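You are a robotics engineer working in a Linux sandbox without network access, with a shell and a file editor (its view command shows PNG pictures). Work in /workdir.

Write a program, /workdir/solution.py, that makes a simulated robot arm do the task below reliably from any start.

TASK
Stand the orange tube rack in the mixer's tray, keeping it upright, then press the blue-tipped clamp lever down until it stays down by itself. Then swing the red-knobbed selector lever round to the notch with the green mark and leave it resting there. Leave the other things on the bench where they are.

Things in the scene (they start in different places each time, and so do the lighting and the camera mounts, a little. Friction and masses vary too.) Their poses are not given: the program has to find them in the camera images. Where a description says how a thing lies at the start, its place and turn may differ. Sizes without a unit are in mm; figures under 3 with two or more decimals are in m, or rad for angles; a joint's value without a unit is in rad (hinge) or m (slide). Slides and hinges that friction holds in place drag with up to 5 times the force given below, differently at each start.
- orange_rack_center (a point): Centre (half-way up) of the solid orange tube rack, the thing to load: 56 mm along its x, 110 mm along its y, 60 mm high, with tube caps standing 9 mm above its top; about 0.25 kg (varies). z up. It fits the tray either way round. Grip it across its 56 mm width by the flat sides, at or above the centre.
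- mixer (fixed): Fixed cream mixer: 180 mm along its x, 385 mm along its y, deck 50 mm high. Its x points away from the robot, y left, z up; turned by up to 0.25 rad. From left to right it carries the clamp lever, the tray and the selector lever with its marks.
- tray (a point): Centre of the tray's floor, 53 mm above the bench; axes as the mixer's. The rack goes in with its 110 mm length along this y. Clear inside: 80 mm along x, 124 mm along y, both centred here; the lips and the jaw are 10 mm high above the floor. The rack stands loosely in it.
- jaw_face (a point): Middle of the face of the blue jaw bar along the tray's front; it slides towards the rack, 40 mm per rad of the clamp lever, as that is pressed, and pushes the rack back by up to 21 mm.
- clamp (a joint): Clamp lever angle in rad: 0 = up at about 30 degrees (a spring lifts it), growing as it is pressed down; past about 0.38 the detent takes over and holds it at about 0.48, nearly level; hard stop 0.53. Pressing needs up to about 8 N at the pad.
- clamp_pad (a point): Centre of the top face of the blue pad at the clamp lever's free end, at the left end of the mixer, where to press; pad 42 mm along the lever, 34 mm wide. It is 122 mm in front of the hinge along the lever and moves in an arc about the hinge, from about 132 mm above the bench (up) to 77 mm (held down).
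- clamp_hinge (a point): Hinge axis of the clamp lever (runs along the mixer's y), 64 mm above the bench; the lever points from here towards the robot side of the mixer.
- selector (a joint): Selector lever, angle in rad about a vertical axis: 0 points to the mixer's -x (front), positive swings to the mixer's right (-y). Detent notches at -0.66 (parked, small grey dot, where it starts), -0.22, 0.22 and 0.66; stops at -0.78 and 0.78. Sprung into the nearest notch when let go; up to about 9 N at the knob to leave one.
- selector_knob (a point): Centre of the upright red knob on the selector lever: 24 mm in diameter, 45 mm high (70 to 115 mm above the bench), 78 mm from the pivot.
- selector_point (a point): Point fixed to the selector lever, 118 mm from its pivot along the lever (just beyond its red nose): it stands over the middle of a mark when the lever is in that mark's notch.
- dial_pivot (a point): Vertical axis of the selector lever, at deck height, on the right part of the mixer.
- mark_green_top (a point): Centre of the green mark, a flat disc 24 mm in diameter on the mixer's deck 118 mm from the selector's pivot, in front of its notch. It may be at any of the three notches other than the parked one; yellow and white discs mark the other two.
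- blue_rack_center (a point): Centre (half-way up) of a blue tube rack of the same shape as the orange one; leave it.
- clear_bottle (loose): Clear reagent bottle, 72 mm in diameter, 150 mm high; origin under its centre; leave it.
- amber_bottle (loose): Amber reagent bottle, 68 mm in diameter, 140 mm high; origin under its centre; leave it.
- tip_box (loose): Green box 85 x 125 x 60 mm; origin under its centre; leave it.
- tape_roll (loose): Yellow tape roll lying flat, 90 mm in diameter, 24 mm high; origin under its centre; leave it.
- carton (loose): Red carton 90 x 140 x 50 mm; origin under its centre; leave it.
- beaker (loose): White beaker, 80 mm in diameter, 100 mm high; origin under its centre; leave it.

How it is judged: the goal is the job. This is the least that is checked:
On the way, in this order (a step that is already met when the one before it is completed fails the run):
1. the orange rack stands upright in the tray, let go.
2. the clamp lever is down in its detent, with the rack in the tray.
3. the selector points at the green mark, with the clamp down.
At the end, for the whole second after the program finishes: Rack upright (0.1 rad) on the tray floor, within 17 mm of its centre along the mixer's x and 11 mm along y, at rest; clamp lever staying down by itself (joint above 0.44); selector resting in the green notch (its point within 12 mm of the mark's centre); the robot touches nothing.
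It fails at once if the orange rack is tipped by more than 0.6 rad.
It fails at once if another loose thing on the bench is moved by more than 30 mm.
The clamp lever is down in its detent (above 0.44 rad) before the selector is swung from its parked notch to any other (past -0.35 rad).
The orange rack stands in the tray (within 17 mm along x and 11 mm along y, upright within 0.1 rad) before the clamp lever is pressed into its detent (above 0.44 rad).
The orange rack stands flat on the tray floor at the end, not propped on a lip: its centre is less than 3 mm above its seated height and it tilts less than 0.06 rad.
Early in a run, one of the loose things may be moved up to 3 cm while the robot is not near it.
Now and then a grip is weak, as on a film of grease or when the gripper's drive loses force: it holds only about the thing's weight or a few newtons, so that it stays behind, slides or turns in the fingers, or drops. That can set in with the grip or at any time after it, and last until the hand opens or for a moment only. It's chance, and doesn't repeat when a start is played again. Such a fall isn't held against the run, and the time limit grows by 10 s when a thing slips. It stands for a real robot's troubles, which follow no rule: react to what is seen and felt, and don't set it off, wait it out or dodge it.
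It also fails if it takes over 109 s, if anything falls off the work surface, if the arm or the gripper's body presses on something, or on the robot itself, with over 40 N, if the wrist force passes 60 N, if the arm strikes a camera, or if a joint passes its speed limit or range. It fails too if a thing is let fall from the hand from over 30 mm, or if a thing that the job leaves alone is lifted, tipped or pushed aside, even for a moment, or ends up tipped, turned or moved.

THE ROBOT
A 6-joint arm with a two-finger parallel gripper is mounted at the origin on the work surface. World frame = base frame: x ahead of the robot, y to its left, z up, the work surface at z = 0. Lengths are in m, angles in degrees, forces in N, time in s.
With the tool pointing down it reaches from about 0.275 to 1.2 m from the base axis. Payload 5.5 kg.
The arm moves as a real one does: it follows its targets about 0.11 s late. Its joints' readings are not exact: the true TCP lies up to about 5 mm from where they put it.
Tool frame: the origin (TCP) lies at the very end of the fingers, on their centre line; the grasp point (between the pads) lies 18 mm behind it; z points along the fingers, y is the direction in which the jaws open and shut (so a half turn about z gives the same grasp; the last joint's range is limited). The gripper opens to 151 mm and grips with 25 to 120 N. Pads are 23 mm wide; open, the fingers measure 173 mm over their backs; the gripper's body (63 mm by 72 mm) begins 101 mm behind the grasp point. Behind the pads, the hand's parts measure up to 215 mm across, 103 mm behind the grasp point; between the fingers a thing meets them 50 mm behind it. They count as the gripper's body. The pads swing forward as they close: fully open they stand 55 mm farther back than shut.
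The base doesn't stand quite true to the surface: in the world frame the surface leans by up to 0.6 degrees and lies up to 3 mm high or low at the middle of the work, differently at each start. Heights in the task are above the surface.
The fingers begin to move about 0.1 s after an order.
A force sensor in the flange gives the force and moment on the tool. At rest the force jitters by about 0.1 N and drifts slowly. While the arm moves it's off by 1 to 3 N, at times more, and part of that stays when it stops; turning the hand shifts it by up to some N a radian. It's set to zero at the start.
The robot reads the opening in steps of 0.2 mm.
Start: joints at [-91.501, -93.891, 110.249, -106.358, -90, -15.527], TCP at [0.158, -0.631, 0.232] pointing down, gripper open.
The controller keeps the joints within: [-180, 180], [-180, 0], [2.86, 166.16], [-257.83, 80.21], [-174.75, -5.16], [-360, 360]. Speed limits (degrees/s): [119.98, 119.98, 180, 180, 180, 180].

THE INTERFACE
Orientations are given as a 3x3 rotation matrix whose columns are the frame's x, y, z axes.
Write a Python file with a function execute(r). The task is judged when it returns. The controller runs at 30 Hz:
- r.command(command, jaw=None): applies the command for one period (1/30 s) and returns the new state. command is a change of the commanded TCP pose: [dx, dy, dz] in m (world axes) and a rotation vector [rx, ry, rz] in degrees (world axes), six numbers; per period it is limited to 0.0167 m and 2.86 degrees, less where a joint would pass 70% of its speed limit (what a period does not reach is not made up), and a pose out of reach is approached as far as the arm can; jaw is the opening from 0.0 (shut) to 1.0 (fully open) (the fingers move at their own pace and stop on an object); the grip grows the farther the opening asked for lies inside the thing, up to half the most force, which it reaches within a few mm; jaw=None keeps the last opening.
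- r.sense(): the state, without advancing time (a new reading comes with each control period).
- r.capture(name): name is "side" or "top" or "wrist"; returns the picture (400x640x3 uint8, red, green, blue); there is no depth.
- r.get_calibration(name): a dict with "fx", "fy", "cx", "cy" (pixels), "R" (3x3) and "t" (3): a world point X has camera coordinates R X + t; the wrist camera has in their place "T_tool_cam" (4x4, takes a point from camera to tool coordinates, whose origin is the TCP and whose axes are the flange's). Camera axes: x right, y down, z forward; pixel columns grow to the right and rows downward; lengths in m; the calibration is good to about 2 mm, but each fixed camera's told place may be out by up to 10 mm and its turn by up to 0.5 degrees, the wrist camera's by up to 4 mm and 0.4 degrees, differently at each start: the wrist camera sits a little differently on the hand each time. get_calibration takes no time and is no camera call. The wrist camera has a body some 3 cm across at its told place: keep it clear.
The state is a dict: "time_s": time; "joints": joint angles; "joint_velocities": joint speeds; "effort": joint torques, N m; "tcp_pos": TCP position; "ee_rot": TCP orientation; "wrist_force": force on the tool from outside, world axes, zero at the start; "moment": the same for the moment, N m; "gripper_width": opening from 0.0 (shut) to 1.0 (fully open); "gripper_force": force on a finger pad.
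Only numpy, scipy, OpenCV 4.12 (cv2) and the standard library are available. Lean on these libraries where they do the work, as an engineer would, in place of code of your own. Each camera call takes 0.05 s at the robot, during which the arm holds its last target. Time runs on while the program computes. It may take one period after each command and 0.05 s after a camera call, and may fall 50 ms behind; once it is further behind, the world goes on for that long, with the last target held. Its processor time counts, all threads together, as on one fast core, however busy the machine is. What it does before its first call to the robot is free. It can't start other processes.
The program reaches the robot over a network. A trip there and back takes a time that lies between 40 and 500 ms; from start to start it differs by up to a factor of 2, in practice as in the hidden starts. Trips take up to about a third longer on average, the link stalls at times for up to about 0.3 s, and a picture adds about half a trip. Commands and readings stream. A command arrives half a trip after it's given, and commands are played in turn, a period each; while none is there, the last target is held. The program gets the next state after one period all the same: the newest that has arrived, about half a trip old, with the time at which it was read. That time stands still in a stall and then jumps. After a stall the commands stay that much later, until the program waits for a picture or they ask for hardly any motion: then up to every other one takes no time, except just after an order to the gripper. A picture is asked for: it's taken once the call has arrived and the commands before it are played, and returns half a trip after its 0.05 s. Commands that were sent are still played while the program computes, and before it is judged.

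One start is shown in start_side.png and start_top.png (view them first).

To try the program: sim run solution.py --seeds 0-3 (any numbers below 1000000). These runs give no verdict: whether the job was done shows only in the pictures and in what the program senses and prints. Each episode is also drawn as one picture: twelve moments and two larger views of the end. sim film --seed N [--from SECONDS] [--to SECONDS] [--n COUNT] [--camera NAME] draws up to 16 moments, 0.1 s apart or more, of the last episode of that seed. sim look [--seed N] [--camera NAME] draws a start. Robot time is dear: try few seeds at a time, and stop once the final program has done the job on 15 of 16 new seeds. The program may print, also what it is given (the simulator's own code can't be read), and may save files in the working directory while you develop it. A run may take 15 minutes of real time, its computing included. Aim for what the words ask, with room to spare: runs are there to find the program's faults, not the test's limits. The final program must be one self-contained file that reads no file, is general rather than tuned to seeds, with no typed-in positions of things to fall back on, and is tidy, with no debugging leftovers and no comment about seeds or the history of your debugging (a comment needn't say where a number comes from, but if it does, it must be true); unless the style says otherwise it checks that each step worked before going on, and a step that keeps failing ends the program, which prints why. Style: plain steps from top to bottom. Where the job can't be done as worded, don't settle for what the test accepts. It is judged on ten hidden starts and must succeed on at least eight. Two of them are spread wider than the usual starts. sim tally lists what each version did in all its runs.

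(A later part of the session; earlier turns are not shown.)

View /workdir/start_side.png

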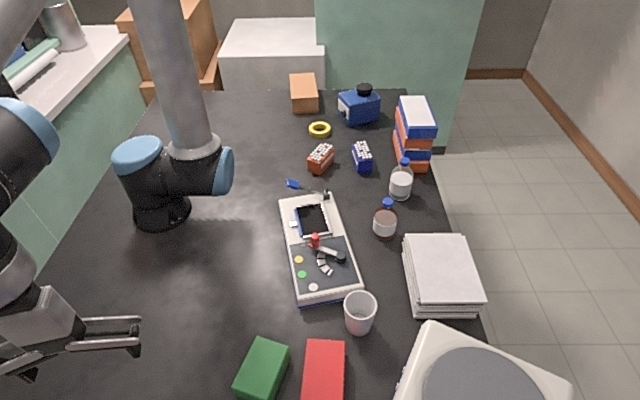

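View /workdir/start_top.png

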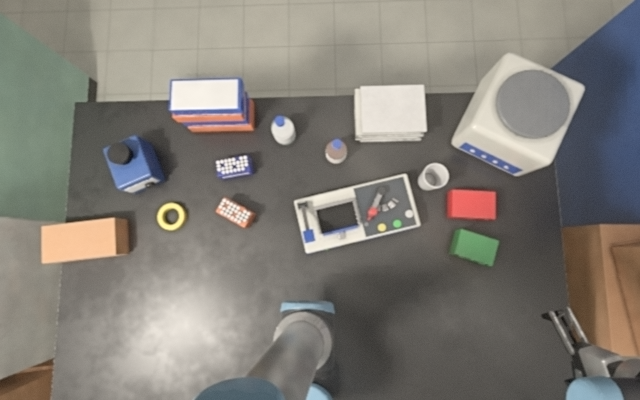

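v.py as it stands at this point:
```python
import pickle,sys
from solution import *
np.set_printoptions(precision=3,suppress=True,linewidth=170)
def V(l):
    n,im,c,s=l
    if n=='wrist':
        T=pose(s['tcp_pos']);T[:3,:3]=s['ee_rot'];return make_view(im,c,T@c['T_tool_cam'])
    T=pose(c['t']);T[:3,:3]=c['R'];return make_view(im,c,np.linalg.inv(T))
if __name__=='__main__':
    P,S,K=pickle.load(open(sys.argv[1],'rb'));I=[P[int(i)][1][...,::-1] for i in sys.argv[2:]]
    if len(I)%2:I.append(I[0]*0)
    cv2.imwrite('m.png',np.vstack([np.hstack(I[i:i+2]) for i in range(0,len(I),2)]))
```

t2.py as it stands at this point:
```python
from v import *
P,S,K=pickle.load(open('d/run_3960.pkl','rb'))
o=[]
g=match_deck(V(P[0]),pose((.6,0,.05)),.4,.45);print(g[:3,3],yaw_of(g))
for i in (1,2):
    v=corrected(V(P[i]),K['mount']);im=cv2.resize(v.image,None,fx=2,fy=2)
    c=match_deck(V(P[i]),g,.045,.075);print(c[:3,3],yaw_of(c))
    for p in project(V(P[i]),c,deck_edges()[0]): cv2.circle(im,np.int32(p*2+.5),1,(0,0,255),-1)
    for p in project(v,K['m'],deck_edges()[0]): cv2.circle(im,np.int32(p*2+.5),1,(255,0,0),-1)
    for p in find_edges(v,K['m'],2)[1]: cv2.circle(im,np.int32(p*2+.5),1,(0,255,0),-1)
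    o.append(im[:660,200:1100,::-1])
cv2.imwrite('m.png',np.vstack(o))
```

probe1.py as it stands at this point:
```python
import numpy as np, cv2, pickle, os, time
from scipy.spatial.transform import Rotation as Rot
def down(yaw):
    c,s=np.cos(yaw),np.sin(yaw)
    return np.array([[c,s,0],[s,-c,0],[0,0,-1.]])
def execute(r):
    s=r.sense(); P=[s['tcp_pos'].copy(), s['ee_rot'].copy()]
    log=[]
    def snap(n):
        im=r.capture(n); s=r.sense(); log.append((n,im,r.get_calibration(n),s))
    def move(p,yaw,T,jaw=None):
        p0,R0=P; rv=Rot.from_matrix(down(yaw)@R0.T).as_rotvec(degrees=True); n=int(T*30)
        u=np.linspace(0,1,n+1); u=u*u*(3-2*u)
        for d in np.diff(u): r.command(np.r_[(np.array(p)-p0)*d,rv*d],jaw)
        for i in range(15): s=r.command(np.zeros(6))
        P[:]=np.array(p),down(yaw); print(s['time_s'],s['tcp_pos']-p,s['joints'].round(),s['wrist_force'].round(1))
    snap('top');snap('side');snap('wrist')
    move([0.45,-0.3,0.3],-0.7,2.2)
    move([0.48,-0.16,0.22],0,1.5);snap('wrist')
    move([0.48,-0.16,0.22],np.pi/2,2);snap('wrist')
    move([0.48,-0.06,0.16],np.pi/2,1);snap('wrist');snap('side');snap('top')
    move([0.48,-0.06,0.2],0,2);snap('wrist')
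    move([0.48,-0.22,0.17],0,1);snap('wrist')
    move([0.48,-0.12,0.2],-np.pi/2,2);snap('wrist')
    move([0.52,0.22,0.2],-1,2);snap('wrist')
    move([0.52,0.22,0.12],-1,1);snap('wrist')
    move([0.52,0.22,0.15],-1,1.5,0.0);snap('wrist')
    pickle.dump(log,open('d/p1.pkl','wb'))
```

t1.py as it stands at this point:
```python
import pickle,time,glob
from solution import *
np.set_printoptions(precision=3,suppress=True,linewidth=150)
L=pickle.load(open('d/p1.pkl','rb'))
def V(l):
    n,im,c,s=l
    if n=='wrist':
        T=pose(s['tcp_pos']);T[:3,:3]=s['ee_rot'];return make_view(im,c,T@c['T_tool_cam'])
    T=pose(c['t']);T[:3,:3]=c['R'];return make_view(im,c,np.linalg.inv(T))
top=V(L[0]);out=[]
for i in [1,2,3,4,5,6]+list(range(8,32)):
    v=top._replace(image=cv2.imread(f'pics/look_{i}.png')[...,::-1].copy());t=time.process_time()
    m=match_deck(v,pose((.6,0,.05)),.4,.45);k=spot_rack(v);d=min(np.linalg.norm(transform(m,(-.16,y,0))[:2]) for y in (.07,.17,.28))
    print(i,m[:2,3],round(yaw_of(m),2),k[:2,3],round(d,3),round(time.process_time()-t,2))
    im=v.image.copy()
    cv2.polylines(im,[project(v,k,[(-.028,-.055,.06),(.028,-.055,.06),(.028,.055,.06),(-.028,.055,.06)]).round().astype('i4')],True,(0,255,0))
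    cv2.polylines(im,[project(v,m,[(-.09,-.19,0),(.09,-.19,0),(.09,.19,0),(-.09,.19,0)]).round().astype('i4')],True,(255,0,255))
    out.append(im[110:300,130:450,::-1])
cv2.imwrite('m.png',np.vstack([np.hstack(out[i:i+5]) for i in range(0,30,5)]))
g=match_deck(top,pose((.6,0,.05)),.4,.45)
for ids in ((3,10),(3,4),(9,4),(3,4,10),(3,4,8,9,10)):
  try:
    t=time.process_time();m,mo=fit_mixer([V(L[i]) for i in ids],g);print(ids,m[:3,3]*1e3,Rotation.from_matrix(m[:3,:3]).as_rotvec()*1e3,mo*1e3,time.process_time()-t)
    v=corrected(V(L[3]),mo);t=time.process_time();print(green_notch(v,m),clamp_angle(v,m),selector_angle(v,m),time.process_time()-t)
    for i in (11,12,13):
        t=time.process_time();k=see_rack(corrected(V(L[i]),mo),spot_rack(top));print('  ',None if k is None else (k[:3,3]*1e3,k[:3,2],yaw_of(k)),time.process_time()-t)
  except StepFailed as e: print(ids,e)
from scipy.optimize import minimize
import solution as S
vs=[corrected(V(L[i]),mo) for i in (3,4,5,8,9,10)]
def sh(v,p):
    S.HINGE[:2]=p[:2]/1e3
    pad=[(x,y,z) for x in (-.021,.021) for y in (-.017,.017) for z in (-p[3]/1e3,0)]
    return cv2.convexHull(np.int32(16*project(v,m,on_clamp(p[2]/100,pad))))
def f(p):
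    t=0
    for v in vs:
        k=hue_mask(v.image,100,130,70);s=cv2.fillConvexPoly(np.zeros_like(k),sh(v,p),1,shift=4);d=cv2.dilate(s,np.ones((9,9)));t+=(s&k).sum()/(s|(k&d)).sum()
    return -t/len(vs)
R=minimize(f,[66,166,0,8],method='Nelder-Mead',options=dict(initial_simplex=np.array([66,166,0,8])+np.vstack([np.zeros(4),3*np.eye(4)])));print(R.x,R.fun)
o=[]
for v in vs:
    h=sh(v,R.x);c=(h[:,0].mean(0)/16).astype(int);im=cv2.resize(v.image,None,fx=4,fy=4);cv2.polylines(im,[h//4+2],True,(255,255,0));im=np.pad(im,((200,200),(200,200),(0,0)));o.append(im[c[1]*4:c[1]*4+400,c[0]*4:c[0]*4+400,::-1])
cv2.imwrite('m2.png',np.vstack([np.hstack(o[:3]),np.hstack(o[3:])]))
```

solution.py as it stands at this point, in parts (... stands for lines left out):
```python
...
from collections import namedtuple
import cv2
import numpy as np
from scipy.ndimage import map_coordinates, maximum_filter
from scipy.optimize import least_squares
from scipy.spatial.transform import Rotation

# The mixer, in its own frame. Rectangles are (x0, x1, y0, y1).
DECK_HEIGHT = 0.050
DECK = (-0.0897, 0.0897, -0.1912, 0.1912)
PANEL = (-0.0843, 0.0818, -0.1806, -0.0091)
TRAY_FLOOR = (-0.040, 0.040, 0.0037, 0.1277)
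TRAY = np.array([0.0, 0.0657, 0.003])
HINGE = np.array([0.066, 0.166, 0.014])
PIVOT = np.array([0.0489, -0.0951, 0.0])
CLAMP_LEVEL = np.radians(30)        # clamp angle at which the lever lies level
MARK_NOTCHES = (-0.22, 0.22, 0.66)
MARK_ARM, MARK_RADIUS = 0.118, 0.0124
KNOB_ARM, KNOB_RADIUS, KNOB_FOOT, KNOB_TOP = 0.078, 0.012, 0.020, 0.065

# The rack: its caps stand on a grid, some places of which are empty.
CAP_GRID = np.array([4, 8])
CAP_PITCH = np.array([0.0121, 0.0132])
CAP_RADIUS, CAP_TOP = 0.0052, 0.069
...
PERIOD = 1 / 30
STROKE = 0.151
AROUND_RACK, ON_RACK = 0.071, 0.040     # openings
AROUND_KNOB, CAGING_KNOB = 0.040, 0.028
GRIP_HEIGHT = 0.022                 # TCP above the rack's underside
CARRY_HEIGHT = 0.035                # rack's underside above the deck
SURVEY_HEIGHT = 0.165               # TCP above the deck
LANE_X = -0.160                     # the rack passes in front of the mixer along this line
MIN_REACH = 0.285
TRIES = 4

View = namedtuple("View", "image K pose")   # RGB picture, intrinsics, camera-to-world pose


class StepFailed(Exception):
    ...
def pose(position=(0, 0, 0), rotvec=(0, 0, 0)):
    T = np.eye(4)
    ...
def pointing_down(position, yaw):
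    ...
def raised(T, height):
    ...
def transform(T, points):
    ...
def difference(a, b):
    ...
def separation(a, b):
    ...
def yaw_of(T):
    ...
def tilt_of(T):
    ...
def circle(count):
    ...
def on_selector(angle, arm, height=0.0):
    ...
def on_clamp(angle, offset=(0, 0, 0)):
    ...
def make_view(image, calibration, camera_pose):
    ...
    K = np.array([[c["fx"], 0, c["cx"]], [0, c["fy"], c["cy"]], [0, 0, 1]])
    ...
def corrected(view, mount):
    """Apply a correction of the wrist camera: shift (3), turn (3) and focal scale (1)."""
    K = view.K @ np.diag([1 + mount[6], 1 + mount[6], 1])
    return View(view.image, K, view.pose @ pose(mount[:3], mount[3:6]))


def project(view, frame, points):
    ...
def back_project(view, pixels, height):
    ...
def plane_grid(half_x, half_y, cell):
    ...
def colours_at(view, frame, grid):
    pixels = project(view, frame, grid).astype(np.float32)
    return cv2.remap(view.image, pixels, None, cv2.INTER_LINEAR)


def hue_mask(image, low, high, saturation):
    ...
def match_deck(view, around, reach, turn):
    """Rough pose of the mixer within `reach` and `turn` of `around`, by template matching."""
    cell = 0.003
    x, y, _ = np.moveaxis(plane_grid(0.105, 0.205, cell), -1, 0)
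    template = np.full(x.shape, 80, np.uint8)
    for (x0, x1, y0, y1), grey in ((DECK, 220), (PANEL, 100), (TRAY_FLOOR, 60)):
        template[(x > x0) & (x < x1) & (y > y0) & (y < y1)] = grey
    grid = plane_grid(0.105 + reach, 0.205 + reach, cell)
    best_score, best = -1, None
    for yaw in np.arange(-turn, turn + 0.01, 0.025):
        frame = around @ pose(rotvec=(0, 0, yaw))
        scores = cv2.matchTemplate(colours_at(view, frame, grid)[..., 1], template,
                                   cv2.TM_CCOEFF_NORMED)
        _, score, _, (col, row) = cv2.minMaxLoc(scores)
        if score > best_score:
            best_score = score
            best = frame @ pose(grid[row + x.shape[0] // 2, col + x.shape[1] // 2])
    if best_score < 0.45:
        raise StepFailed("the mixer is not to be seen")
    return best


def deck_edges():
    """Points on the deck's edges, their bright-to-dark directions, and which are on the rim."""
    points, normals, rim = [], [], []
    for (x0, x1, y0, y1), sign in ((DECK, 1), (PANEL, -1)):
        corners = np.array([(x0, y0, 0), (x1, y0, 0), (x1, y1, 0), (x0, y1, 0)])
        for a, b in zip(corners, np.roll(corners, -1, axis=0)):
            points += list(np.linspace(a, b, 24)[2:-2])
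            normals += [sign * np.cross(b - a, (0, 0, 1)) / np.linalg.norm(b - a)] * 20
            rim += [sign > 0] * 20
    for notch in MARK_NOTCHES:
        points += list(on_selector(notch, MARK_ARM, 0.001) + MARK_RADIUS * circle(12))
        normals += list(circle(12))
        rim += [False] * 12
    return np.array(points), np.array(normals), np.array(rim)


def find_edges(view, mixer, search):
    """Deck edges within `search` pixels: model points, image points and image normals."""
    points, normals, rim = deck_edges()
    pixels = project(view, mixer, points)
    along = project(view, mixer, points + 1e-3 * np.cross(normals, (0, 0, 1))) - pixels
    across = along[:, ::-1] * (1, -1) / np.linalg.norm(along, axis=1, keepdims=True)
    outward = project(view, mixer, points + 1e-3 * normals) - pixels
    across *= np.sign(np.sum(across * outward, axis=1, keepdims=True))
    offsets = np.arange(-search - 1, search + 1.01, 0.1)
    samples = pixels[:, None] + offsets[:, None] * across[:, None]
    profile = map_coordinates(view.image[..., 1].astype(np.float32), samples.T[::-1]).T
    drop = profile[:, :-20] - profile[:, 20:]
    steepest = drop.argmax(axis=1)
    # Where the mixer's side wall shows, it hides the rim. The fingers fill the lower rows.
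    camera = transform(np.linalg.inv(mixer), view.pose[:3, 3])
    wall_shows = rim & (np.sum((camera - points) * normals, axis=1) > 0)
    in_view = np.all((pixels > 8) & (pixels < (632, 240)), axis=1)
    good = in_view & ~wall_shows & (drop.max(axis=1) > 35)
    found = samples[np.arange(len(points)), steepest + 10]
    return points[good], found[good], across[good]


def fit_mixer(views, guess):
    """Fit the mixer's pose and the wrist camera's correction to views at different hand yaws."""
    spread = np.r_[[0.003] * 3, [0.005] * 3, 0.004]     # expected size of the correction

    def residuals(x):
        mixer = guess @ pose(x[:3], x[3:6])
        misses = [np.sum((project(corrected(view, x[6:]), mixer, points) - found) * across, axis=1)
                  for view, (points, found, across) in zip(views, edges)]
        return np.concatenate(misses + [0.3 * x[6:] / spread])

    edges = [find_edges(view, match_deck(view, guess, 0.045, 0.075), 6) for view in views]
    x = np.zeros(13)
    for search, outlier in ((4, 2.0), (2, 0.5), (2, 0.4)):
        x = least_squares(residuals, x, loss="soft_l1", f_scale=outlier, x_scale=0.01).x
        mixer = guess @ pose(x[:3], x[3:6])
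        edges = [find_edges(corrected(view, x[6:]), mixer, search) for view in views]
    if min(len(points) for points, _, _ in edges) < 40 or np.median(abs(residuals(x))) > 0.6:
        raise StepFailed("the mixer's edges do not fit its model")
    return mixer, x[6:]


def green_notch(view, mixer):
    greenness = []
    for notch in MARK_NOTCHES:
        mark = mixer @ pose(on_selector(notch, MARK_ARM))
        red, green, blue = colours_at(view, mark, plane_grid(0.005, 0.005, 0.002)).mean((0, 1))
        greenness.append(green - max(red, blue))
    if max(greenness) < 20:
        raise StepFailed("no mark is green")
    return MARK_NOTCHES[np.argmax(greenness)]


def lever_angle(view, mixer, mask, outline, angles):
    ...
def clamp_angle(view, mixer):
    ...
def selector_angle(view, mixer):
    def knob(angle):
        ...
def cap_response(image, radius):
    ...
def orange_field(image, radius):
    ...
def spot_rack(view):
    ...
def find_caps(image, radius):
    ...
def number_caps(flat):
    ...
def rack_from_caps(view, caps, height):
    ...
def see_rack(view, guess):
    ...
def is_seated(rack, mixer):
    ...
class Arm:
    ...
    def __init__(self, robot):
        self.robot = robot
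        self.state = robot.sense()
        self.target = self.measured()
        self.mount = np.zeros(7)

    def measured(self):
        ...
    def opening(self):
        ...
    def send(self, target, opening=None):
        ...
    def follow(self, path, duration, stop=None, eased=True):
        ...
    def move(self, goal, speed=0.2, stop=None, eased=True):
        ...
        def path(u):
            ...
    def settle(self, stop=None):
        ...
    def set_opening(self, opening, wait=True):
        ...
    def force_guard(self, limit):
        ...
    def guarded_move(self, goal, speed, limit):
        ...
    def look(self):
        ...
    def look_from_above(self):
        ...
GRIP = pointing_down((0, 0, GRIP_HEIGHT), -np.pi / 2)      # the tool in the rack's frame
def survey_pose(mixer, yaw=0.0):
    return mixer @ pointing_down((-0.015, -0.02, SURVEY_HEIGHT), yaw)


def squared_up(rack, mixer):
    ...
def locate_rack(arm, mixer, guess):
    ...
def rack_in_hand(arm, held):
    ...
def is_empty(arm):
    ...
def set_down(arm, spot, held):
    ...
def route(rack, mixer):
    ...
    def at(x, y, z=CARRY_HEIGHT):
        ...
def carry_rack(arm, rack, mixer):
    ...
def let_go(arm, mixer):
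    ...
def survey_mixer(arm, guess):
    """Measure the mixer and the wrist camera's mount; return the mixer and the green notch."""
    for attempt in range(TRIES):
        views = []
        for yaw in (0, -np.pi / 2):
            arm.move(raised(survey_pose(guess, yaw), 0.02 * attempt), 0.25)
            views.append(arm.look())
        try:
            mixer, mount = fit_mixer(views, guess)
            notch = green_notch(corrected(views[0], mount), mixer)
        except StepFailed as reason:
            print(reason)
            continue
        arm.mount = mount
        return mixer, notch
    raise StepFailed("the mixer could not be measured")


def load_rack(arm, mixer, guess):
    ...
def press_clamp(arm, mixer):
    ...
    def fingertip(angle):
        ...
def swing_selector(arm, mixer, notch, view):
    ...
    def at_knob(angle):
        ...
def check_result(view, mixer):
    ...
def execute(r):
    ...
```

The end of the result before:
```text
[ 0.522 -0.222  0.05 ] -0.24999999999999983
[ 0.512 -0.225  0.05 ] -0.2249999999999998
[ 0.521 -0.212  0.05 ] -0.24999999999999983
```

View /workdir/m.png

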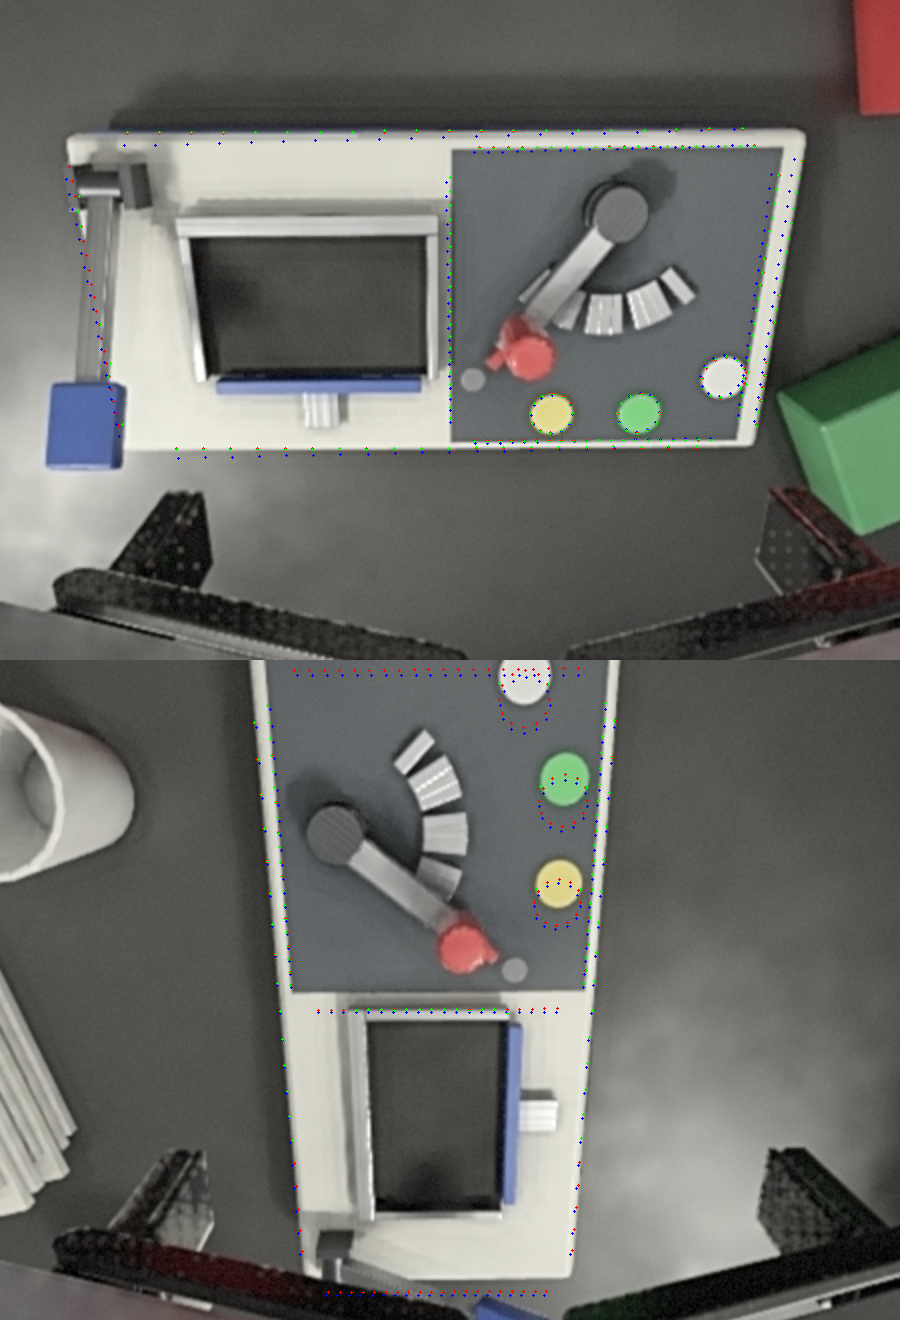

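```bash
cd /workdir; python3 - <<'E'
s=open('solution.py').read()
def rep(a,b):
    global s
    assert s.count(a)==1,a
    s=s.replace(a,b)
rep("cv2.remap(view.image, pixels, None, cv2.INTER_LINEAR)","cv2.remap(view.image, pixels, None, cv2.INTER_LINEAR, borderMode=cv2.BORDER_REPLICATE)")
rep('''    grid = plane_grid(0.105 + reach''','''    for notch in MARK_NOTCHES:
        mark = on_selector(notch, MARK_ARM)
        template[np.hypot(x - mark[0], y - mark[1]) < MARK_RADIUS] = 220
    grid = plane_grid(0.105 + reach''')
rep('''    if min(len(points) for points, _, _ in edges) < 40 or np.median(abs(residuals(x))) > 0.6:
''','''    on_marks = [np.sum(points[:, 2] > 0) for points, _, _ in edges]
    if min(on_marks) < 22 or np.percentile(abs(residuals(x)), 75) > 0.8:
''')
rep('''    return mixer @ pointing_down((-0.015, -0.02, SURVEY_HEIGHT), yaw)''','''    """From here the camera sees the whole mixer or, turned sideways, its selector half."""
    aim = np.array([0, -0.02 - 0.05 * abs(np.sin(yaw)), SURVEY_HEIGHT])
    return mixer @ pointing_down(aim - 0.015 * np.array([np.cos(yaw), np.sin(yaw), 0]), yaw)''')
rep("for yaw in (0, -np.pi / 2):","for yaw in SURVEY_YAWS:")
rep("corrected(views[0], mount)","corrected(views[1], mount)")
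rep("LANE_X = -0.160 ","SURVEY_YAWS = (1.4, 0.0, -1.5)\nLANE_X = -0.160 ")
rep('''    for attempt in range(TRIES):
        views = []''','''    arm.move(raised(pointing_down(guess[:3, 3], yaw_of(guess)), SURVEY_HEIGHT), 0.25)
    for attempt in range(TRIES):
        views = []''')
# the first view is taken on arrival, so the hand never has to turn more than half a turn at once
rep("    arm.move(raised(pointing_down(guess[:3, 3], yaw_of(guess)), SURVEY_HEIGHT), 0.25)\n","")
rep("SURVEY_YAWS = (1.4, 0.0, -1.5)","SURVEY_YAWS = (1.3, 0.0, -1.5)")
open('solution.py','w').write(s)
E
python3 - <<'E'
from v import *
P,S,K=pickle.load(open('/workdir/d/run_3960.pkl','rb'))
g=match_deck(V(P[0]),pose((.6,0,.05)),.4,.45)
m,mo=fit_mixer([V(P[1]),V(P[2])],g);print(m[:3,3],mo*1e3)
E
cat solution.py wrap.txt > dbg.py; sim run dbg.py --seeds 0-1
```

```text
[ 0.517 -0.227  0.052] [ 1.455 -3.65  -1.071 -2.371 -4.475 -2.015 -4.15 ]
seed 0: ran (78.83 s, 0.58 s of it while the program computed)
  peaks (forces smoothed over 0.04 s; joint_speed as a share of its limit): {'wrist_N': 18.26, 'joint_speed': 0.54}
  printed:
    9.2 fit_mixer [ 517.2 -227.7   65.1] z[0.001 0.013] yaw-0.253[  1.6   3.3   1.    3.3  -5.3   8.  -39.9]
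    9.2 green_notch 0.22
    12.8 see_rack [-97.6 391.2 -48.6] z[ 0.006 -0.01 ] yaw-0.041
    14.8 see_rack [-97.6 391.9 -48.9] z[-0.001 -0.006] yaw-0.041
    17.4 guarded_move True 0.0
    19.5 see_rack [-99.7 393.9 -34.1] z[-0.    -0.015] yaw-0.044
    19.5 rack_in_hand [-2.   2.3 -2.9] z[-0.    -0.016] yaw-0.003 w54.2 F64
    23.9 see_rack [-160.     0.2   31.9] z[-0.003 -0.   ] yaw0.001
    23.9 rack_in_hand [-1.7  2.3 -2.8] z[-0.003 -0.015] yaw-0.002 w54.2 F64
    26.4 see_rack [-0.3  0.4 31.4] z[ 0.001 -0.003] yaw0.000
    26.4 rack_in_hand [-1.8  2.6 -3. ] z[-0.003 -0.018] yaw-0.002 w54.2 F64
    29.7 guarded_move True 0.0
    33.5 guarded_move False 2.8
    36.6 see_rack [-0.5  0.2 -3.5] z[ 0.028 -0.057] yaw0.000
    38.2 see_rack [ 0.8 -3.1 -3.4] z[ 0.002 -0.003] yaw-0.000
    47.2 clamp_angle 0.035
    the clamp did not stay down
    57.0 clamp_angle 0.035
    the clamp did not stay down
    66.8 clamp_angle 0.46
    66.8 selector_angle -0.67
    70.7 guarded_move True 0.0
    77.3 selector_angle 0.225
    77.3 see_rack [ 1.3 -1.9 -3.3] z[ 0.036 -0.044] yaw-0.003
    77.3 clamp_angle 0.465
    done: rack seated, clamp down, selector at the green mark
    d/run_3960.pkl
seed 1: ran (58.28 s, 0.86 s of it while the program computed)
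  peaks (forces smoothed over 0.04 s; joint_speed as a share of its limit): {'wrist_N': 15.66, 'joint_speed': 0.53}
  printed:
    9.8 fit_mixer [596.5  28.2  56.6] z[0.003 0.019] yaw0.214[  5.2   0.9   0.3   1.1  -6.8   7.1 -24.1]
    9.8 green_notch -0.22
    13.2 see_rack [ 62.8 335.6 -48.2] z[-0.021 -0.002] yaw-0.395
    15.3 see_rack [ 61.2 337.3 -48.7] z[-0.008 -0.01 ] yaw-0.393
    18.0 guarded_move True -0.0
    20.1 see_rack [ 59.8 338.6 -32.3] z[-0.006 -0.016] yaw-0.394
    20.1 rack_in_hand [-1.5  1.2 -1.3] z[ 0.    -0.018] yaw-0.001 w54.7 F65
    24.9 see_rack [-160.2    0.5   31.5] z[-0.001 -0.001] yaw0.000
    24.9 rack_in_hand [-1.4  1.6 -1.6] z[-0.001 -0.018] yaw-0.001 w54.7 F65
    28.1 see_rack [-0.7 -0.3 32. ] z[0.007 0.003] yaw-0.000
    28.1 rack_in_hand [-1.8  1.2 -1.2] z[ 0.005 -0.016] yaw-0.001 w54.7 F65
    31.0 guarded_move True 0.0
    33.9 guarded_move False 5.6
    37.4 see_rack [ 1.7 -0.6 -2.4] z[-0.002 -0.027] yaw0.002
    46.4 clamp_angle 0.44
    46.4 selector_angle -0.665
    50.2 guarded_move True 0.0
    56.8 selector_angle -0.23
    56.8 see_rack [ 2.4 -2.  -1.8] z[ 0.021 -0.019] yaw0.001
    56.8 clamp_angle 0.44
    done: rack seated, clamp down, selector at the green mark
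    d/run_40135.pkl
seed 0 drawn, picture: /workdir/pics/film_5_0.png
seed 1 drawn, picture: /workdir/pics/film_5_1.png
2 run
```

```bash
cd /workdir; cat > t2.py <<'E'
from v import *
o=[]
for f in ('3960','40135'):
  P,S,K=pickle.load(open(f'd/run_{f}.pkl','rb'));print(P[1][2])
  r=[]
  for i in (1,2,3):
    v=corrected(V(P[i]),K['mount']);im=cv2.resize(v.image,None,fx=1.5,fy=1.5)//2
    pts,fo,ac=find_edges(v,K['m'],2);q=project(v,K['m'],pts);d=((fo-q)*ac).sum(1)
    for p,e in zip(q,ac*d[:,None]): cv2.line(im,np.int32(p*1.5),np.int32(p*1.5+e*30),(0,255,0));cv2.circle(im,np.int32(p*1.5),1,(255,0,0),-1)
    r.append(im[:450,120:820,::-1])
  o.append(np.vstack(r))
cv2.imwrite('m.png',np.hstack(o))
E
python3 t2.py
```

View /workdir/m.png

```text
{'fx': 350.0597646693092, 'fy': 350.0597646693092, 'cx': 317.25676485241854, 'cy': 201.02523996712233, 'T_tool_cam': array([[ 0.   , -0.934, -0.358,  0.098],
       [ 1.   ,  0.   , -0.   , -0.012],
       [ 0.   , -0.358,  0.934, -0.222],
       [ 0.   ,  0.   ,  0.   ,  1.   ]])}
{'fx': 350.0597646693092, 'fy': 350.0597646693092, 'cx': 317.25676485241854, 'cy': 201.02523996712233, 'T_tool_cam': array([[ 0.   , -0.934, -0.358,  0.098],
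       [ 1.   ,  0.   , -0.   , -0.012],
       [ 0.   , -0.358,  0.934, -0.222],
       [ 0.   ,  0.   ,  0.   ,  1.   ]])}
```

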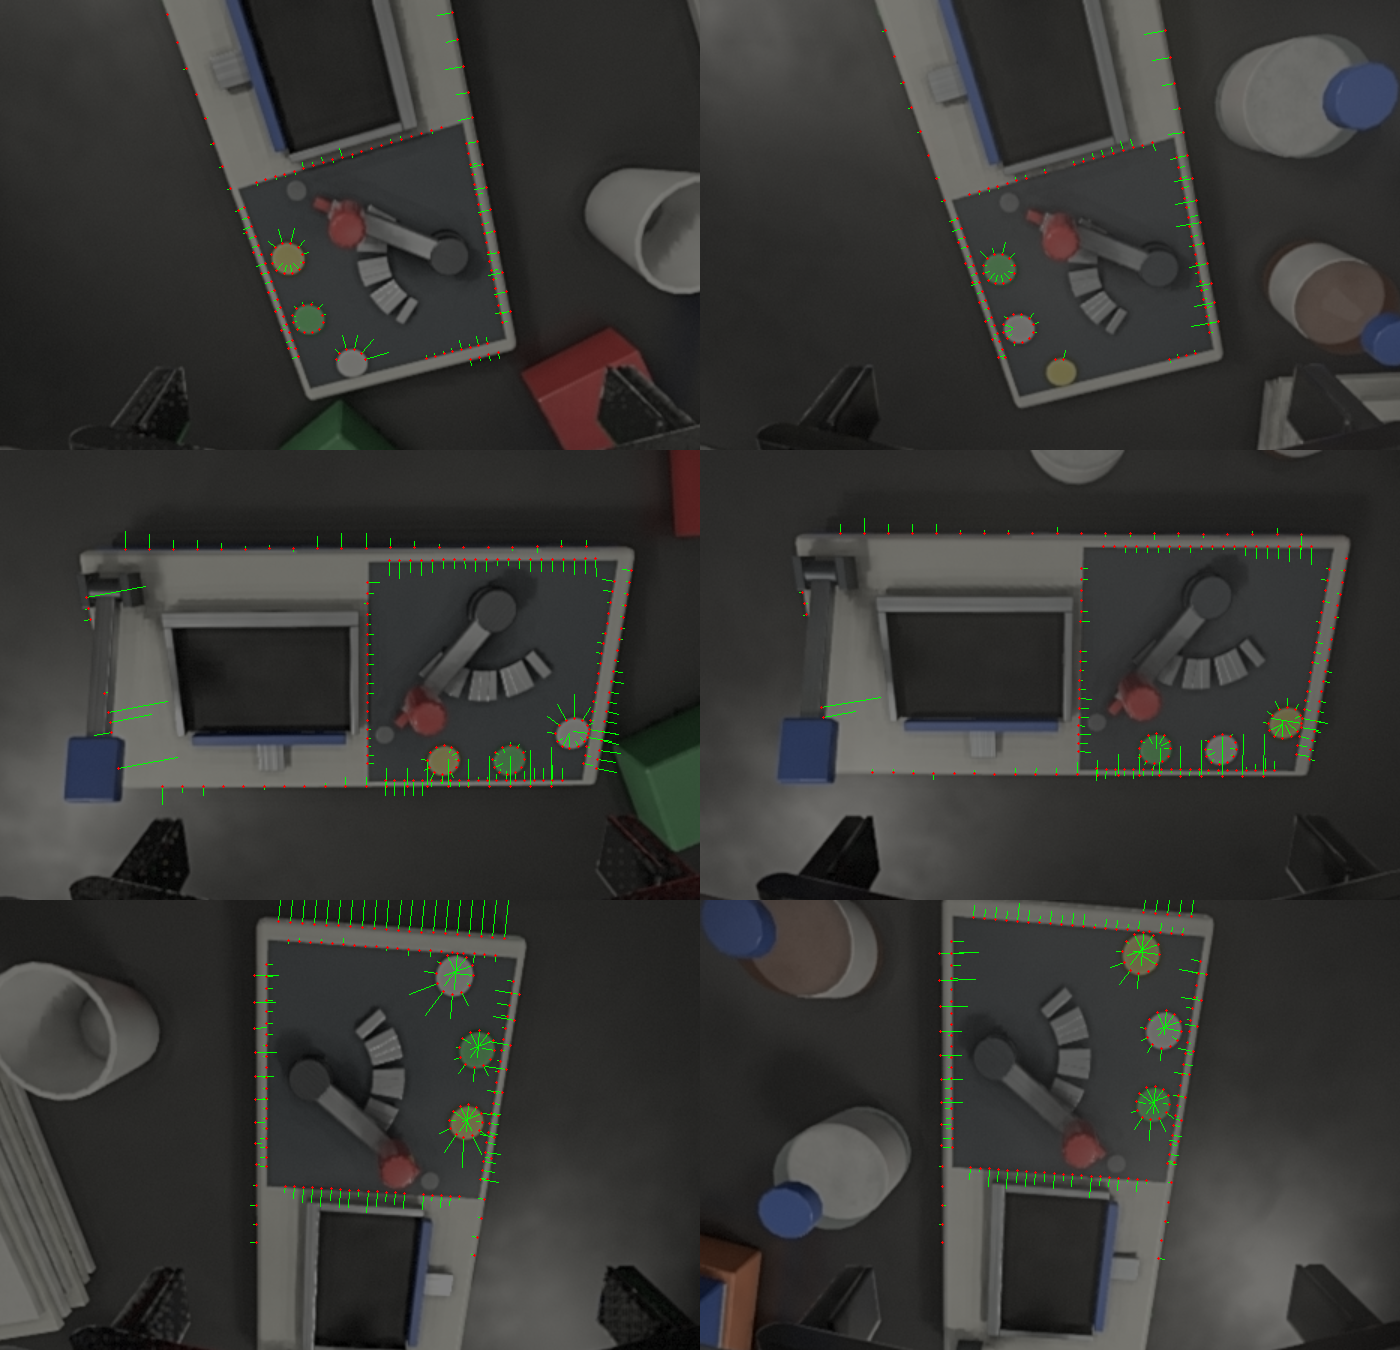

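```bash
cd /workdir; python3 - <<'E'
s=open('solution.py').read()
def rep(a,b):
    global s
    assert s.count(a)==1,a
    s=s.replace(a,b)
a=s.index('def deck_edges');b=s.index('def find_edges')
s=s[:a]+'''def deck_edges():
    """Points on the deck's sharp edges and the directions from bright to dark across them."""
    x0, x1, y0, y1 = PANEL
    lines = [((x0, y0), (x0, y1)), ((x0, y1), (x1, y1)), ((x1, y1), (x1, y0)), ((x1, y0), (x0, y0)),
             ((DECK[0], 0.13), (DECK[0], y1)), ((DECK[1], y1), (DECK[1], 0.13))]
    points, normals = [], []
    for a, b in np.pad(lines, ((0, 0), (0, 0), (0, 1))):
        points += list(np.linspace(a, b, 24)[2:-2])
        normals += [np.cross(b - a, (0, 0, 1)) / np.linalg.norm(b - a)] * 20
    for notch in MARK_NOTCHES:
        points += list(on_selector(notch, MARK_ARM, 0.001) + MARK_RADIUS * circle(12))
        normals += list(circle(12))
    return np.array(points), np.array(normals)


'''+s[b:]
rep("points, normals, rim = deck_edges()","points, normals = deck_edges()")
rep('''    # Where the mixer's side wall shows, it hides the rim. The fingers fill the lower rows.
    camera = transform(np.linalg.inv(mixer), view.pose[:3, 3])
    wall_shows = rim & (np.sum((camera - points) * normals, axis=1) > 0)
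    in_view = np.all((pixels > 8) & (pixels < (632, 240)), axis=1)
    good = in_view & ~wall_shows & (drop.max(axis=1) > 35)
''','''    # The open fingers fill the lower corners of the picture.
    in_view = np.all((pixels > 8) & (pixels < (632, 285)), axis=1)
    good = in_view & (drop.max(axis=1) > 35)
''')
rep('''    """Apply a correction of the wrist camera: shift (3), turn (3) and focal scale (1)."""
    K = view.K @ np.diag([1 + mount[6], 1 + mount[6], 1])
    return View(view.image, K, view.pose @ pose(mount[:3], mount[3:6]))''','''    """Apply a correction of the wrist camera's mount: a shift and a rotation vector."""
    return view._replace(pose=view.pose @ pose(mount[:3], mount[3:]))''')
rep("np.r_[[0.003] * 3, [0.005] * 3, 0.004]     #","np.repeat((0.003, 0.005), 3)       #")
rep("np.zeros(13)","np.zeros(12)");rep("np.zeros(7)","np.zeros(6)")
open('solution.py','w').write(s)
E
cat > t3.py <<'E'
from v import *
import solution as S
L=pickle.load(open('d/p1.pkl','rb'));D=[[V(L[i]) for i in (0,3,4,8,9,10)]]
R=[pickle.load(open(f'd/run_{f}.pkl','rb'))[0] for f in ('3960','40135')]
D+=[[V(p) for p in P[:4]] for P in R]
F=[fit_mixer(d[1:],match_deck(d[0],pose((.6,0,.05)),.4,.45)) for d in D]
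for m,mo in F: print(m[:3,3]*1e3,m[:2,2],yaw_of(m),mo*1e3)
for P,(m,mo) in zip(R,F[1:]):
  for i,p in enumerate(P[4:]):
    v=corrected(V(p),mo);z=p[3]['tcp_pos'][2]
    g=pose(p[3]['tcp_pos']*[1,1,0]+[0,0,0 if i<2 else z-.022 if i<5 else .053])
    k=see_rack(v,g)
    if k is not None: k=np.linalg.inv(m@pose(TRAY))@k;print(i,k[:3,3]*1e3,k[:2,2],transform(k,(0,0,.069))*1e3)
  v=corrected(V(P[-1]),mo);print(clamp_angle(v,m),clamp_angle(corrected(V(P[2]),mo),m),selector_angle(v,m))
# joint refit of the model, focal scale and distortion
P0=deck_edges()[0];obs=[]
for j,(d,(m,mo)) in enumerate(zip(D,F)):
    for v in d[1:]:
        p,fo,ac=find_edges(corrected(v,mo),m,2);obs.append((j,v,[np.argmin(abs(P0-q).sum(1)) for q in p],fo,ac))
g0=np.r_[S.PANEL,S.DECK[:2],S.PIVOT[:2],S.MARK_RADIUS]
for wf in (1e5,10):
  def res(x):
    g=g0+x[:9];S.PANEL=g[:4];S.DECK=(*g[4:6],0,0);S.PIVOT=np.r_[g[6:8],0];S.MARK_RADIUS=g[8];P=deck_edges()[0];r=[x[9:11]*wf,[(x[4]+x[5])*1e4,x[3]*1e4]]
    for j,v,i,fo,ac in obs:
        y=x[11+12*j:23+12*j];w=corrected(v,F[j][1]+y[6:]);q=project(w,F[j][0]@pose(y[:3],y[3:6]),P[i]);c=w.K[:2,2];q=q-c;q=c+q*(1+x[9]+x[10]*(q**2).sum(1,keepdims=True)/350**2);r+=[((q-fo)*ac).sum(1),(F[j][1]+y[6:])*30]
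    return np.concatenate(r)
  Z=least_squares(res,np.zeros(47),loss='soft_l1',f_scale=.3,x_scale=.01);print((g0+Z.x[:9])*1e3,Z.x[9:11],np.percentile(abs(Z.fun),[50,75,90]),'\n',Z.x[11:].reshape(3,12)*1e3)
E
python3 t3.py
```

```text
Traceback (most recent call last):
  File "/workdir/t3.py", line 6, in <module>
    F=[fit_mixer(d[1:],match_deck(d[0],pose((.6,0,.05)),.4,.45)) for d in D]
       ~~~~~~~~~^^^^^^^^^^^^^^^^^^^^^^^^^^^^^^^^^^^^^^^^^^^^^^^^
  File "/workdir/solution.py", line 226, in fit_mixer
    raise StepFailed("the mixer's edges do not fit its model")
solution.StepFailed: the mixer's edges do not fit its model
```

```bash
cd /workdir; sed -i 's/(0,3,4,8,9,10)/(0,3,9)/' t3.py; python3 t3.py
```

```text
[ 513.371 -227.863   51.409] [0.006 0.008] -0.24709931595220153 [-0.    -0.    -0.    -2.242 -0.739  2.636]
[ 517.356 -227.651   51.03 ] [0.006 0.011] -0.2532252403077472 [ 0.108 -3.853 -1.1   -2.169 -1.431  8.79 ]
[596.527  28.304  48.254] [0.006 0.021] 0.2143726078321155 [ 4.145 -3.493 -1.044 -2.505 -4.13   7.47 ]
0 [-97.431 390.399 -47.444] [ 0.001 -0.014] [-97.37  389.465  21.55 ]
1 [-97.383 389.944 -46.264] [-0.005 -0.008] [-97.697 389.378  22.733]
2 [-99.214 389.72  -28.007] [-0.005 -0.013] [-99.591 388.817  40.986]
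3 [-159.736   -4.131   37.677] [-0.006  0.002] [-160.141   -3.981  106.675]
4 [-0.031 -3.974 38.201] [-0.003  0.   ] [ -0.224  -3.951 107.201]
5 [-0.618 -0.055 -2.669] [ 0.024 -0.062] [ 1.035 -4.305 66.18 ]
6 [ 0.667 -4.318 -0.244] [-0.002 -0.006] [ 0.512 -4.743 68.755]
7 [-0.975 -4.026 -1.319] [ 0.043 -0.016] [ 2.002 -5.12  67.608]
8 [-0.051 -3.517 -1.582] [ 0.046 -0.023] [ 3.11  -5.076 67.328]
9 [ 2.015 -2.88  -1.806] [ 0.033 -0.031] [ 4.285 -5.035 67.123]
10 [ 1.994 -2.858 -1.811] [ 0.033 -0.031] [ 4.266 -5.023 67.117]
0.48000000000000015 0.04000000000000002 0.22500000000000087
0 [ 62.545 335.438 -46.626] [-0.018 -0.007] [ 61.304 334.936  22.361]
1 [ 61.138 336.131 -46.026] [-0.009 -0.013] [ 60.495 335.227  22.965]
2 [ 59.406 336.096 -27.645] [-0.007 -0.018] [ 58.949 334.858  41.342]
3 [-159.935   -2.113   35.116] [-0.003 -0.001] [-160.115   -2.201  104.116]
4 [-0.509 -2.88  36.135] [0.005 0.001] [ -0.151  -2.79  105.134]
5 [ 1.637 -0.681 -1.762] [-0.003 -0.032] [ 1.452 -2.923 67.201]
6 [ 2.878 -2.596 -0.784] [ 0.018 -0.014] [ 4.12  -3.53  68.199]
7 [ 2.898 -2.563 -0.747] [ 0.018 -0.014] [ 4.12  -3.495 68.236]
0.4500000000000001 0.030000000000000016 -0.22499999999999953
[ -84.283   81.17  -180.685   -9.1    -89.017   89.017   48.967  -94.452   12.288] [-0. -0.] [0.122 0.219 0.327] 
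 [[ 0.89  -0.183  1.933  6.277  5.867  0.938  0.001  0.003  0.     0.621  1.537 -0.206]
 [ 0.375 -0.098  2.321  7.764  6.053 -1.043 -0.422  0.015 -0.284 -0.83   0.886  1.967]
 [ 0.287 -0.086  2.298  8.428  4.863 -1.152 -0.319  0.314 -0.128  0.029  0.564  2.145]]
[ -84.289   81.154 -180.644   -9.1    -89.048   89.048   48.98   -94.43    12.291] [-0.009 -0.004] [0.125 0.216 0.323] 
 [[ 1.218  1.256  5.073  6.506  6.077  0.431  0.001  0.005  0.    -0.634 -2.216 -0.092]
 [ 0.385 -0.161  5.741  7.914  4.909 -1.496  0.113  1.519  0.231 -0.048 -0.509  2.117]
 [ 0.258 -0.173  5.709  8.367  3.512 -1.448  0.183  1.795  0.4    0.741 -0.749  2.17 ]]
```

```bash
cd /workdir; cat > t4.py <<'E'
from v import *
import solution as S
L=pickle.load(open('d/p1.pkl','rb'))
R=[pickle.load(open(f'd/run_{f}.pkl','rb'))[0] for f in ('3960','40135')]
D=[[V(p) for p in P[:4]] for P in R]
F=[fit_mixer(d[1:],match_deck(d[0],pose((.6,0,.05)),.4,.45)) for d in D]
D[0]+=[V(L[i]) for i in (3,4,9,10)]
def model(g):
    x0,x1,y0,y1,dx,px,py,rad,zr,zm=g
    lines=[((x0,y0,0),(x0,y1,0)),((x0,y1,0),(x1,y1,0)),((x1,y1,0),(x1,y0,0)),((x1,y0,0),(x0,y0,0)),((-dx,.14,zr),(-dx,-.19,zr)),((dx,-.19,zr),(dx,.14,zr))]
    P=[];N=[]
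    for a,b in np.array(lines):
        P+=list(np.linspace(a,b,24)[2:-2]);N+=[np.cross(b-a,(0,0,1))/np.linalg.norm(b-a)]*20
    for n in MARK_NOTCHES:
        P+=list([px-.118*np.cos(n),py-.118*np.sin(n),zm]+rad*circle(12));N+=list(circle(12))
    return np.array(P),np.array(N)
g0=np.r_[S.PANEL,.0895,S.PIVOT[:2],S.MARK_RADIUS,0,.0005];S.deck_edges=lambda:model(g0)
P0=model(g0)[0];obs=[]
for j,(d,(m,mo)) in enumerate(zip(D,F)):
    for v in d[1:]:
        p,fo,ac=find_edges(corrected(v,mo),m,3);obs.append((j,v,[np.argmin(abs(P0-q).sum(1)) for q in p],fo,ac))
for wf,wd,wz in ((1e5,1e5,1e5),(1e5,1e5,1),(1,1e5,1),(1,1,1)):
  def res(x):
    P=model(g0+x[:10])[0];r=[[x[10]*wf,x[11]*wd,x[3]*1e4,x[8]*wz,x[9]*wz]]
    for j,v,i,fo,ac in obs:
        y=x[12+12*j:24+12*j];w=corrected(v,F[j][1]+y[6:]);q=project(w,F[j][0]@pose(y[:3],y[3:6]),P[i]);c=w.K[:2,2];q=q-c;q=c+q*(1+x[10]+x[11]*(q**2).sum(1,keepdims=True)/350**2);r+=[((q-fo)*ac).sum(1),(F[j][1]+y[6:])*30]
    return np.concatenate(r)
  Z=least_squares(res,np.zeros(36),loss='cauchy',f_scale=.3,x_scale=.01);print('\n',(g0+Z.x[:10])*1e3,Z.x[10:12],Z.cost,np.percentile(abs(Z.fun),[50,75,90]))
  for j,P in enumerate(R):
    y=Z.x[12+12*j:24+12*j];m=F[j][0]@pose(y[:3],y[3:6]);mo=F[j][1]+y[6:];print(m[:3,3]*1e3,m[:2,2],mo*1e3)
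    for i,z in ((5,0),(10 if j==0 else 9,.053)):
        v=corrected(V(P[i]),mo);v=v._replace(K=v.K@np.diag([1+Z.x[10]]*2+[1]));k=np.linalg.inv(m@pose(TRAY))@see_rack(v,pose(P[i][3]['tcp_pos']*[1,1,0]+[0,0,z]));print('   ',k[:3,3]*1e3,k[:2,2])
E
python3 t4.py
```

```text

 [ -84.112   81.219 -180.61    -9.1     88.876   49.     -94.504   12.29    -0.       0.5  ] [-0.  0.] 33.21698893225215 [0.151 0.286 0.545]
[ 517.331 -227.709   53.692] [0.01  0.001] [-1.135 -2.743 -0.983 -0.502  2.125  5.912]
    [-94.931 390.483 -53.495] [-0.008  0.002]
    [ 1.019 -3.789 -3.28 ] [-0.006  0.004]
[596.789  28.301  50.95 ] [0.014 0.013] [ 3.241 -3.029 -1.077 -2.173 -2.061  9.24 ]
    [ 61.015 336.096 -52.082] [-0.013 -0.004]
    [ 1.272 -0.295 -4.896] [-0.006 -0.022]

 [ -83.697   81.862 -180.802   -9.1     90.237   49.883  -94.315   12.273   -5.904    2.135] [0. 0.] 15.799116673357279 [0.093 0.171 0.253]
[ 516.733 -227.566   53.895] [ 0.    -0.002] [-0.535 -2.526 -0.912  0.297  0.664  5.767]
    [-95.027 390.105 -55.532] [-0.002  0.009]
    [ 1.535 -3.832 -3.917] [0.    0.011]
[595.98   28.136  50.637] [0.007 0.007] [ 2.559 -1.773 -0.662  1.049  0.43   3.553]
    [ 63.713 335.655 -54.1  ] [-0.003  0.003]
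    [ 2.379 -0.412 -5.109] [ 0.002 -0.015]

 [ -83.697   81.861 -180.803   -9.1     90.237   49.881  -94.314   12.272   -5.907    2.133] [0. 0.] 15.797229487639532 [0.092 0.17  0.252]
[ 516.734 -227.565   53.779] [ 0.    -0.002] [-0.55  -2.562 -0.924  0.308  0.702  5.769]
    [-95.022 390.092 -55.52 ] [-0.002  0.009]
    [ 1.536 -3.836 -3.897] [0.    0.011]
[595.98   28.135  50.521] [0.007 0.007] [ 2.549 -1.839 -0.685  0.983  0.459  3.537]
    [ 63.718 335.638 -54.068] [-0.003  0.003]
    [ 2.379 -0.411 -5.101] [ 0.002 -0.015]

 [ -83.707   81.866 -180.812   -9.1     90.235   49.873  -94.331   12.273   -5.876    2.135] [0.002 0.002] 15.722909282583226 [0.091 0.171 0.253]
[ 516.741 -227.559   53.176] [ 0.    -0.002] [-0.803 -2.664 -0.956  0.581  1.322  5.796]
    [-94.972 389.991 -55.293] [-0.001  0.009]
    [ 1.555 -3.91  -3.659] [0.001 0.011]
[595.972  28.146  49.925] [0.007 0.007] [ 2.389 -1.958 -0.726  1.197  0.853  3.501]
    [ 63.754 335.526 -53.798] [-0.003  0.003]
    [ 2.386 -0.485 -4.925] [ 0.002 -0.015]
```

```bash
cd /workdir; python3 - <<'E'
s=open('solution.py').read()
def rep(a,b):
    global s
    assert s.count(a)==1,a
    s=s.replace(a,b)
a=s.index('    lines = [((x0');b=s.index('        points += list(np.linspace')
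s=s[:a]+'''    corners = [(x, y, PANEL_Z) for x, y in ((x0, y0), (x0, y1), (x1, y1), (x1, y0))]
    lines = list(zip(corners, corners[1:] + corners[:1]))
    lines += [((DECK[0], 0.14, RIM_Z), (DECK[0], -0.19, RIM_Z)),
              ((DECK[1], -0.19, RIM_Z), (DECK[1], 0.14, RIM_Z))]
    points, normals = [], []
    for a, b in np.array(lines):
'''+s[b:]
rep("MARK_ARM, 0.001)","MARK_ARM, MARK_Z)")
rep("mixer @ pose(on_selector(notch, MARK_ARM))","mixer @ pose(on_selector(notch, MARK_ARM, MARK_Z))")
rep("points[:, 2] > 0)","points[:, 2] > PANEL_Z)")
rep("DECK = (-0.0897, 0.0897, -0.1912, 0.1912)","DECK = (-0.0902, 0.0902, -0.1925, 0.1925)")
rep("PANEL = (-0.0843, 0.0818, -0.1806, -0.0091)","PANEL = (-0.0837, 0.0819, -0.1808, -0.0091)\nRIM_Z, PANEL_Z, MARK_Z = -0.003, 0.003, 0.005")
rep("[0.0489, -0.0951, 0.0]","[0.0499, -0.0943, 0.0]");rep("0.118, 0.0124","0.118, 0.0123")
rep("np.concatenate(misses + [0.3 * x[6:] / spread])","np.concatenate(misses + [0.3 * x[6:] / spread, mixer[:2, 2] / 0.005])")
open('solution.py','w').write(s)
E
cat > t5.py <<'E'
from v import *
import solution as S
from scipy.optimize import minimize
L=pickle.load(open('d/p1.pkl','rb'))
R=[pickle.load(open(f'd/run_{f}.pkl','rb'))[0] for f in ('3960','40135')]
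D=[[V(p) for p in P[:4]] for P in R]
F=[fit_mixer(d[1:],match_deck(d[0],pose((.6,0,.05)),.4,.45)) for d in D]
D[0]+=[V(L[i]) for i in (3,4,8,10)]
up=[]
for d,(m,mo) in zip(D,F):
  print(m[:3,3]*1e3,m[:2,2],mo*1e3)
  for v in d[1:]:
    v=corrected(v,mo);G=plane_grid(.06,.08,.0002)+(0,.066,.013);g=colours_at(v,m,G)[...,1].astype(float)
    gx=np.gradient(g[:,250:550].mean(1));gy=np.gradient(g[200:400].mean(0));X=G[:,0,0]*1e3;Y=G[0,:,1]*1e3
    print(transform(np.linalg.inv(m),v.pose[:3,3])[:2],X[70+gx[70:130].argmin()].round(1),X[470+gx[470:530].argmax()].round(1),Y[70+gy[70:120].argmin()].round(1),Y[680+gy[680:730].argmax()].round(1))
    c=project(v,m,on_clamp(0))
    if 30<c[1]<235: up.append((v,m))
dn=[(corrected(V(P[-1]),mo),m) for P,(m,mo) in zip(R,F)]
def iou(v,m,p,a):
    S.HINGE[:2]=p[:2]/1e3;pad=[(x,y,z) for x in (-.021,.021) for y in (-.017,.017) for z in (-p[2]/1e3,0)]
    k=hue_mask(v.image,100,130,70);s=cv2.fillConvexPoly(np.zeros_like(k),cv2.convexHull(np.int32(16*project(v,m,on_clamp(a,pad)))),1,shift=4);d=cv2.dilate(s,np.ones((7,7)));return (s&k).sum()/(s|(k&d)).sum()
f=lambda p:-np.mean([iou(v,m,p,p[3]/100) for v,m in up]+[iou(v,m,p,p[4]/100) for v,m in dn])
x0=np.array([66,166,8,0,48.]);Z=minimize(f,x0,method='Nelder-Mead',options=dict(initial_simplex=x0+np.vstack([np.zeros(5),2*np.eye(5)])));print(Z.x,Z.fun,len(up))
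S.HINGE[:2]=.066,.166
print([clamp_angle(v,m) for v,m in dn+up],[selector_angle(v,m) for v,m in dn])
E
python3 t5.py
```

```text
[ 516.669 -227.558   50.666] [ 0.001 -0.001] [-1.702 -2.495 -0.828  0.34   3.598  5.473]
[0.013 0.025] -40.4 40.0 3.8 130.4
[0.088 0.001] -40.4 39.6 3.6 128.4
[ 0.023 -0.147] -40.8 39.8 4.6 128.6
[0.041 0.095] -40.4 40.0 3.4 127.8
[-0.091  0.151] -39.4 41.0 2.8 127.4
[0.017 0.192] -40.0 40.6 2.8 127.6
[-0.024  0.002] -40.0 40.4 4.0 128.6
[595.92   28.091  47.83 ] [0.004 0.005] [ 2.88  -1.406 -0.514  2.037 -0.395  3.865]
[0.006 0.034] -40.4 40.0 3.6 126.4
[0.077 0.008] -40.2 39.4 4.0 128.6
[ 0.009 -0.135] -40.6 39.8 4.4 128.4
[ 64.442 166.967   0.004   3.948  49.188] -0.9076301237228724 5
[np.float64(0.49500000000000005), np.float64(0.4600000000000001), np.float64(0.03500000000000002), np.float64(0.06500000000000003), np.float64(0.02500000000000002), np.float64(0.3130769230769231), np.float64(0.030000000000000016)] [np.float64(0.23000000000000087), np.float64(-0.22499999999999953)]
```

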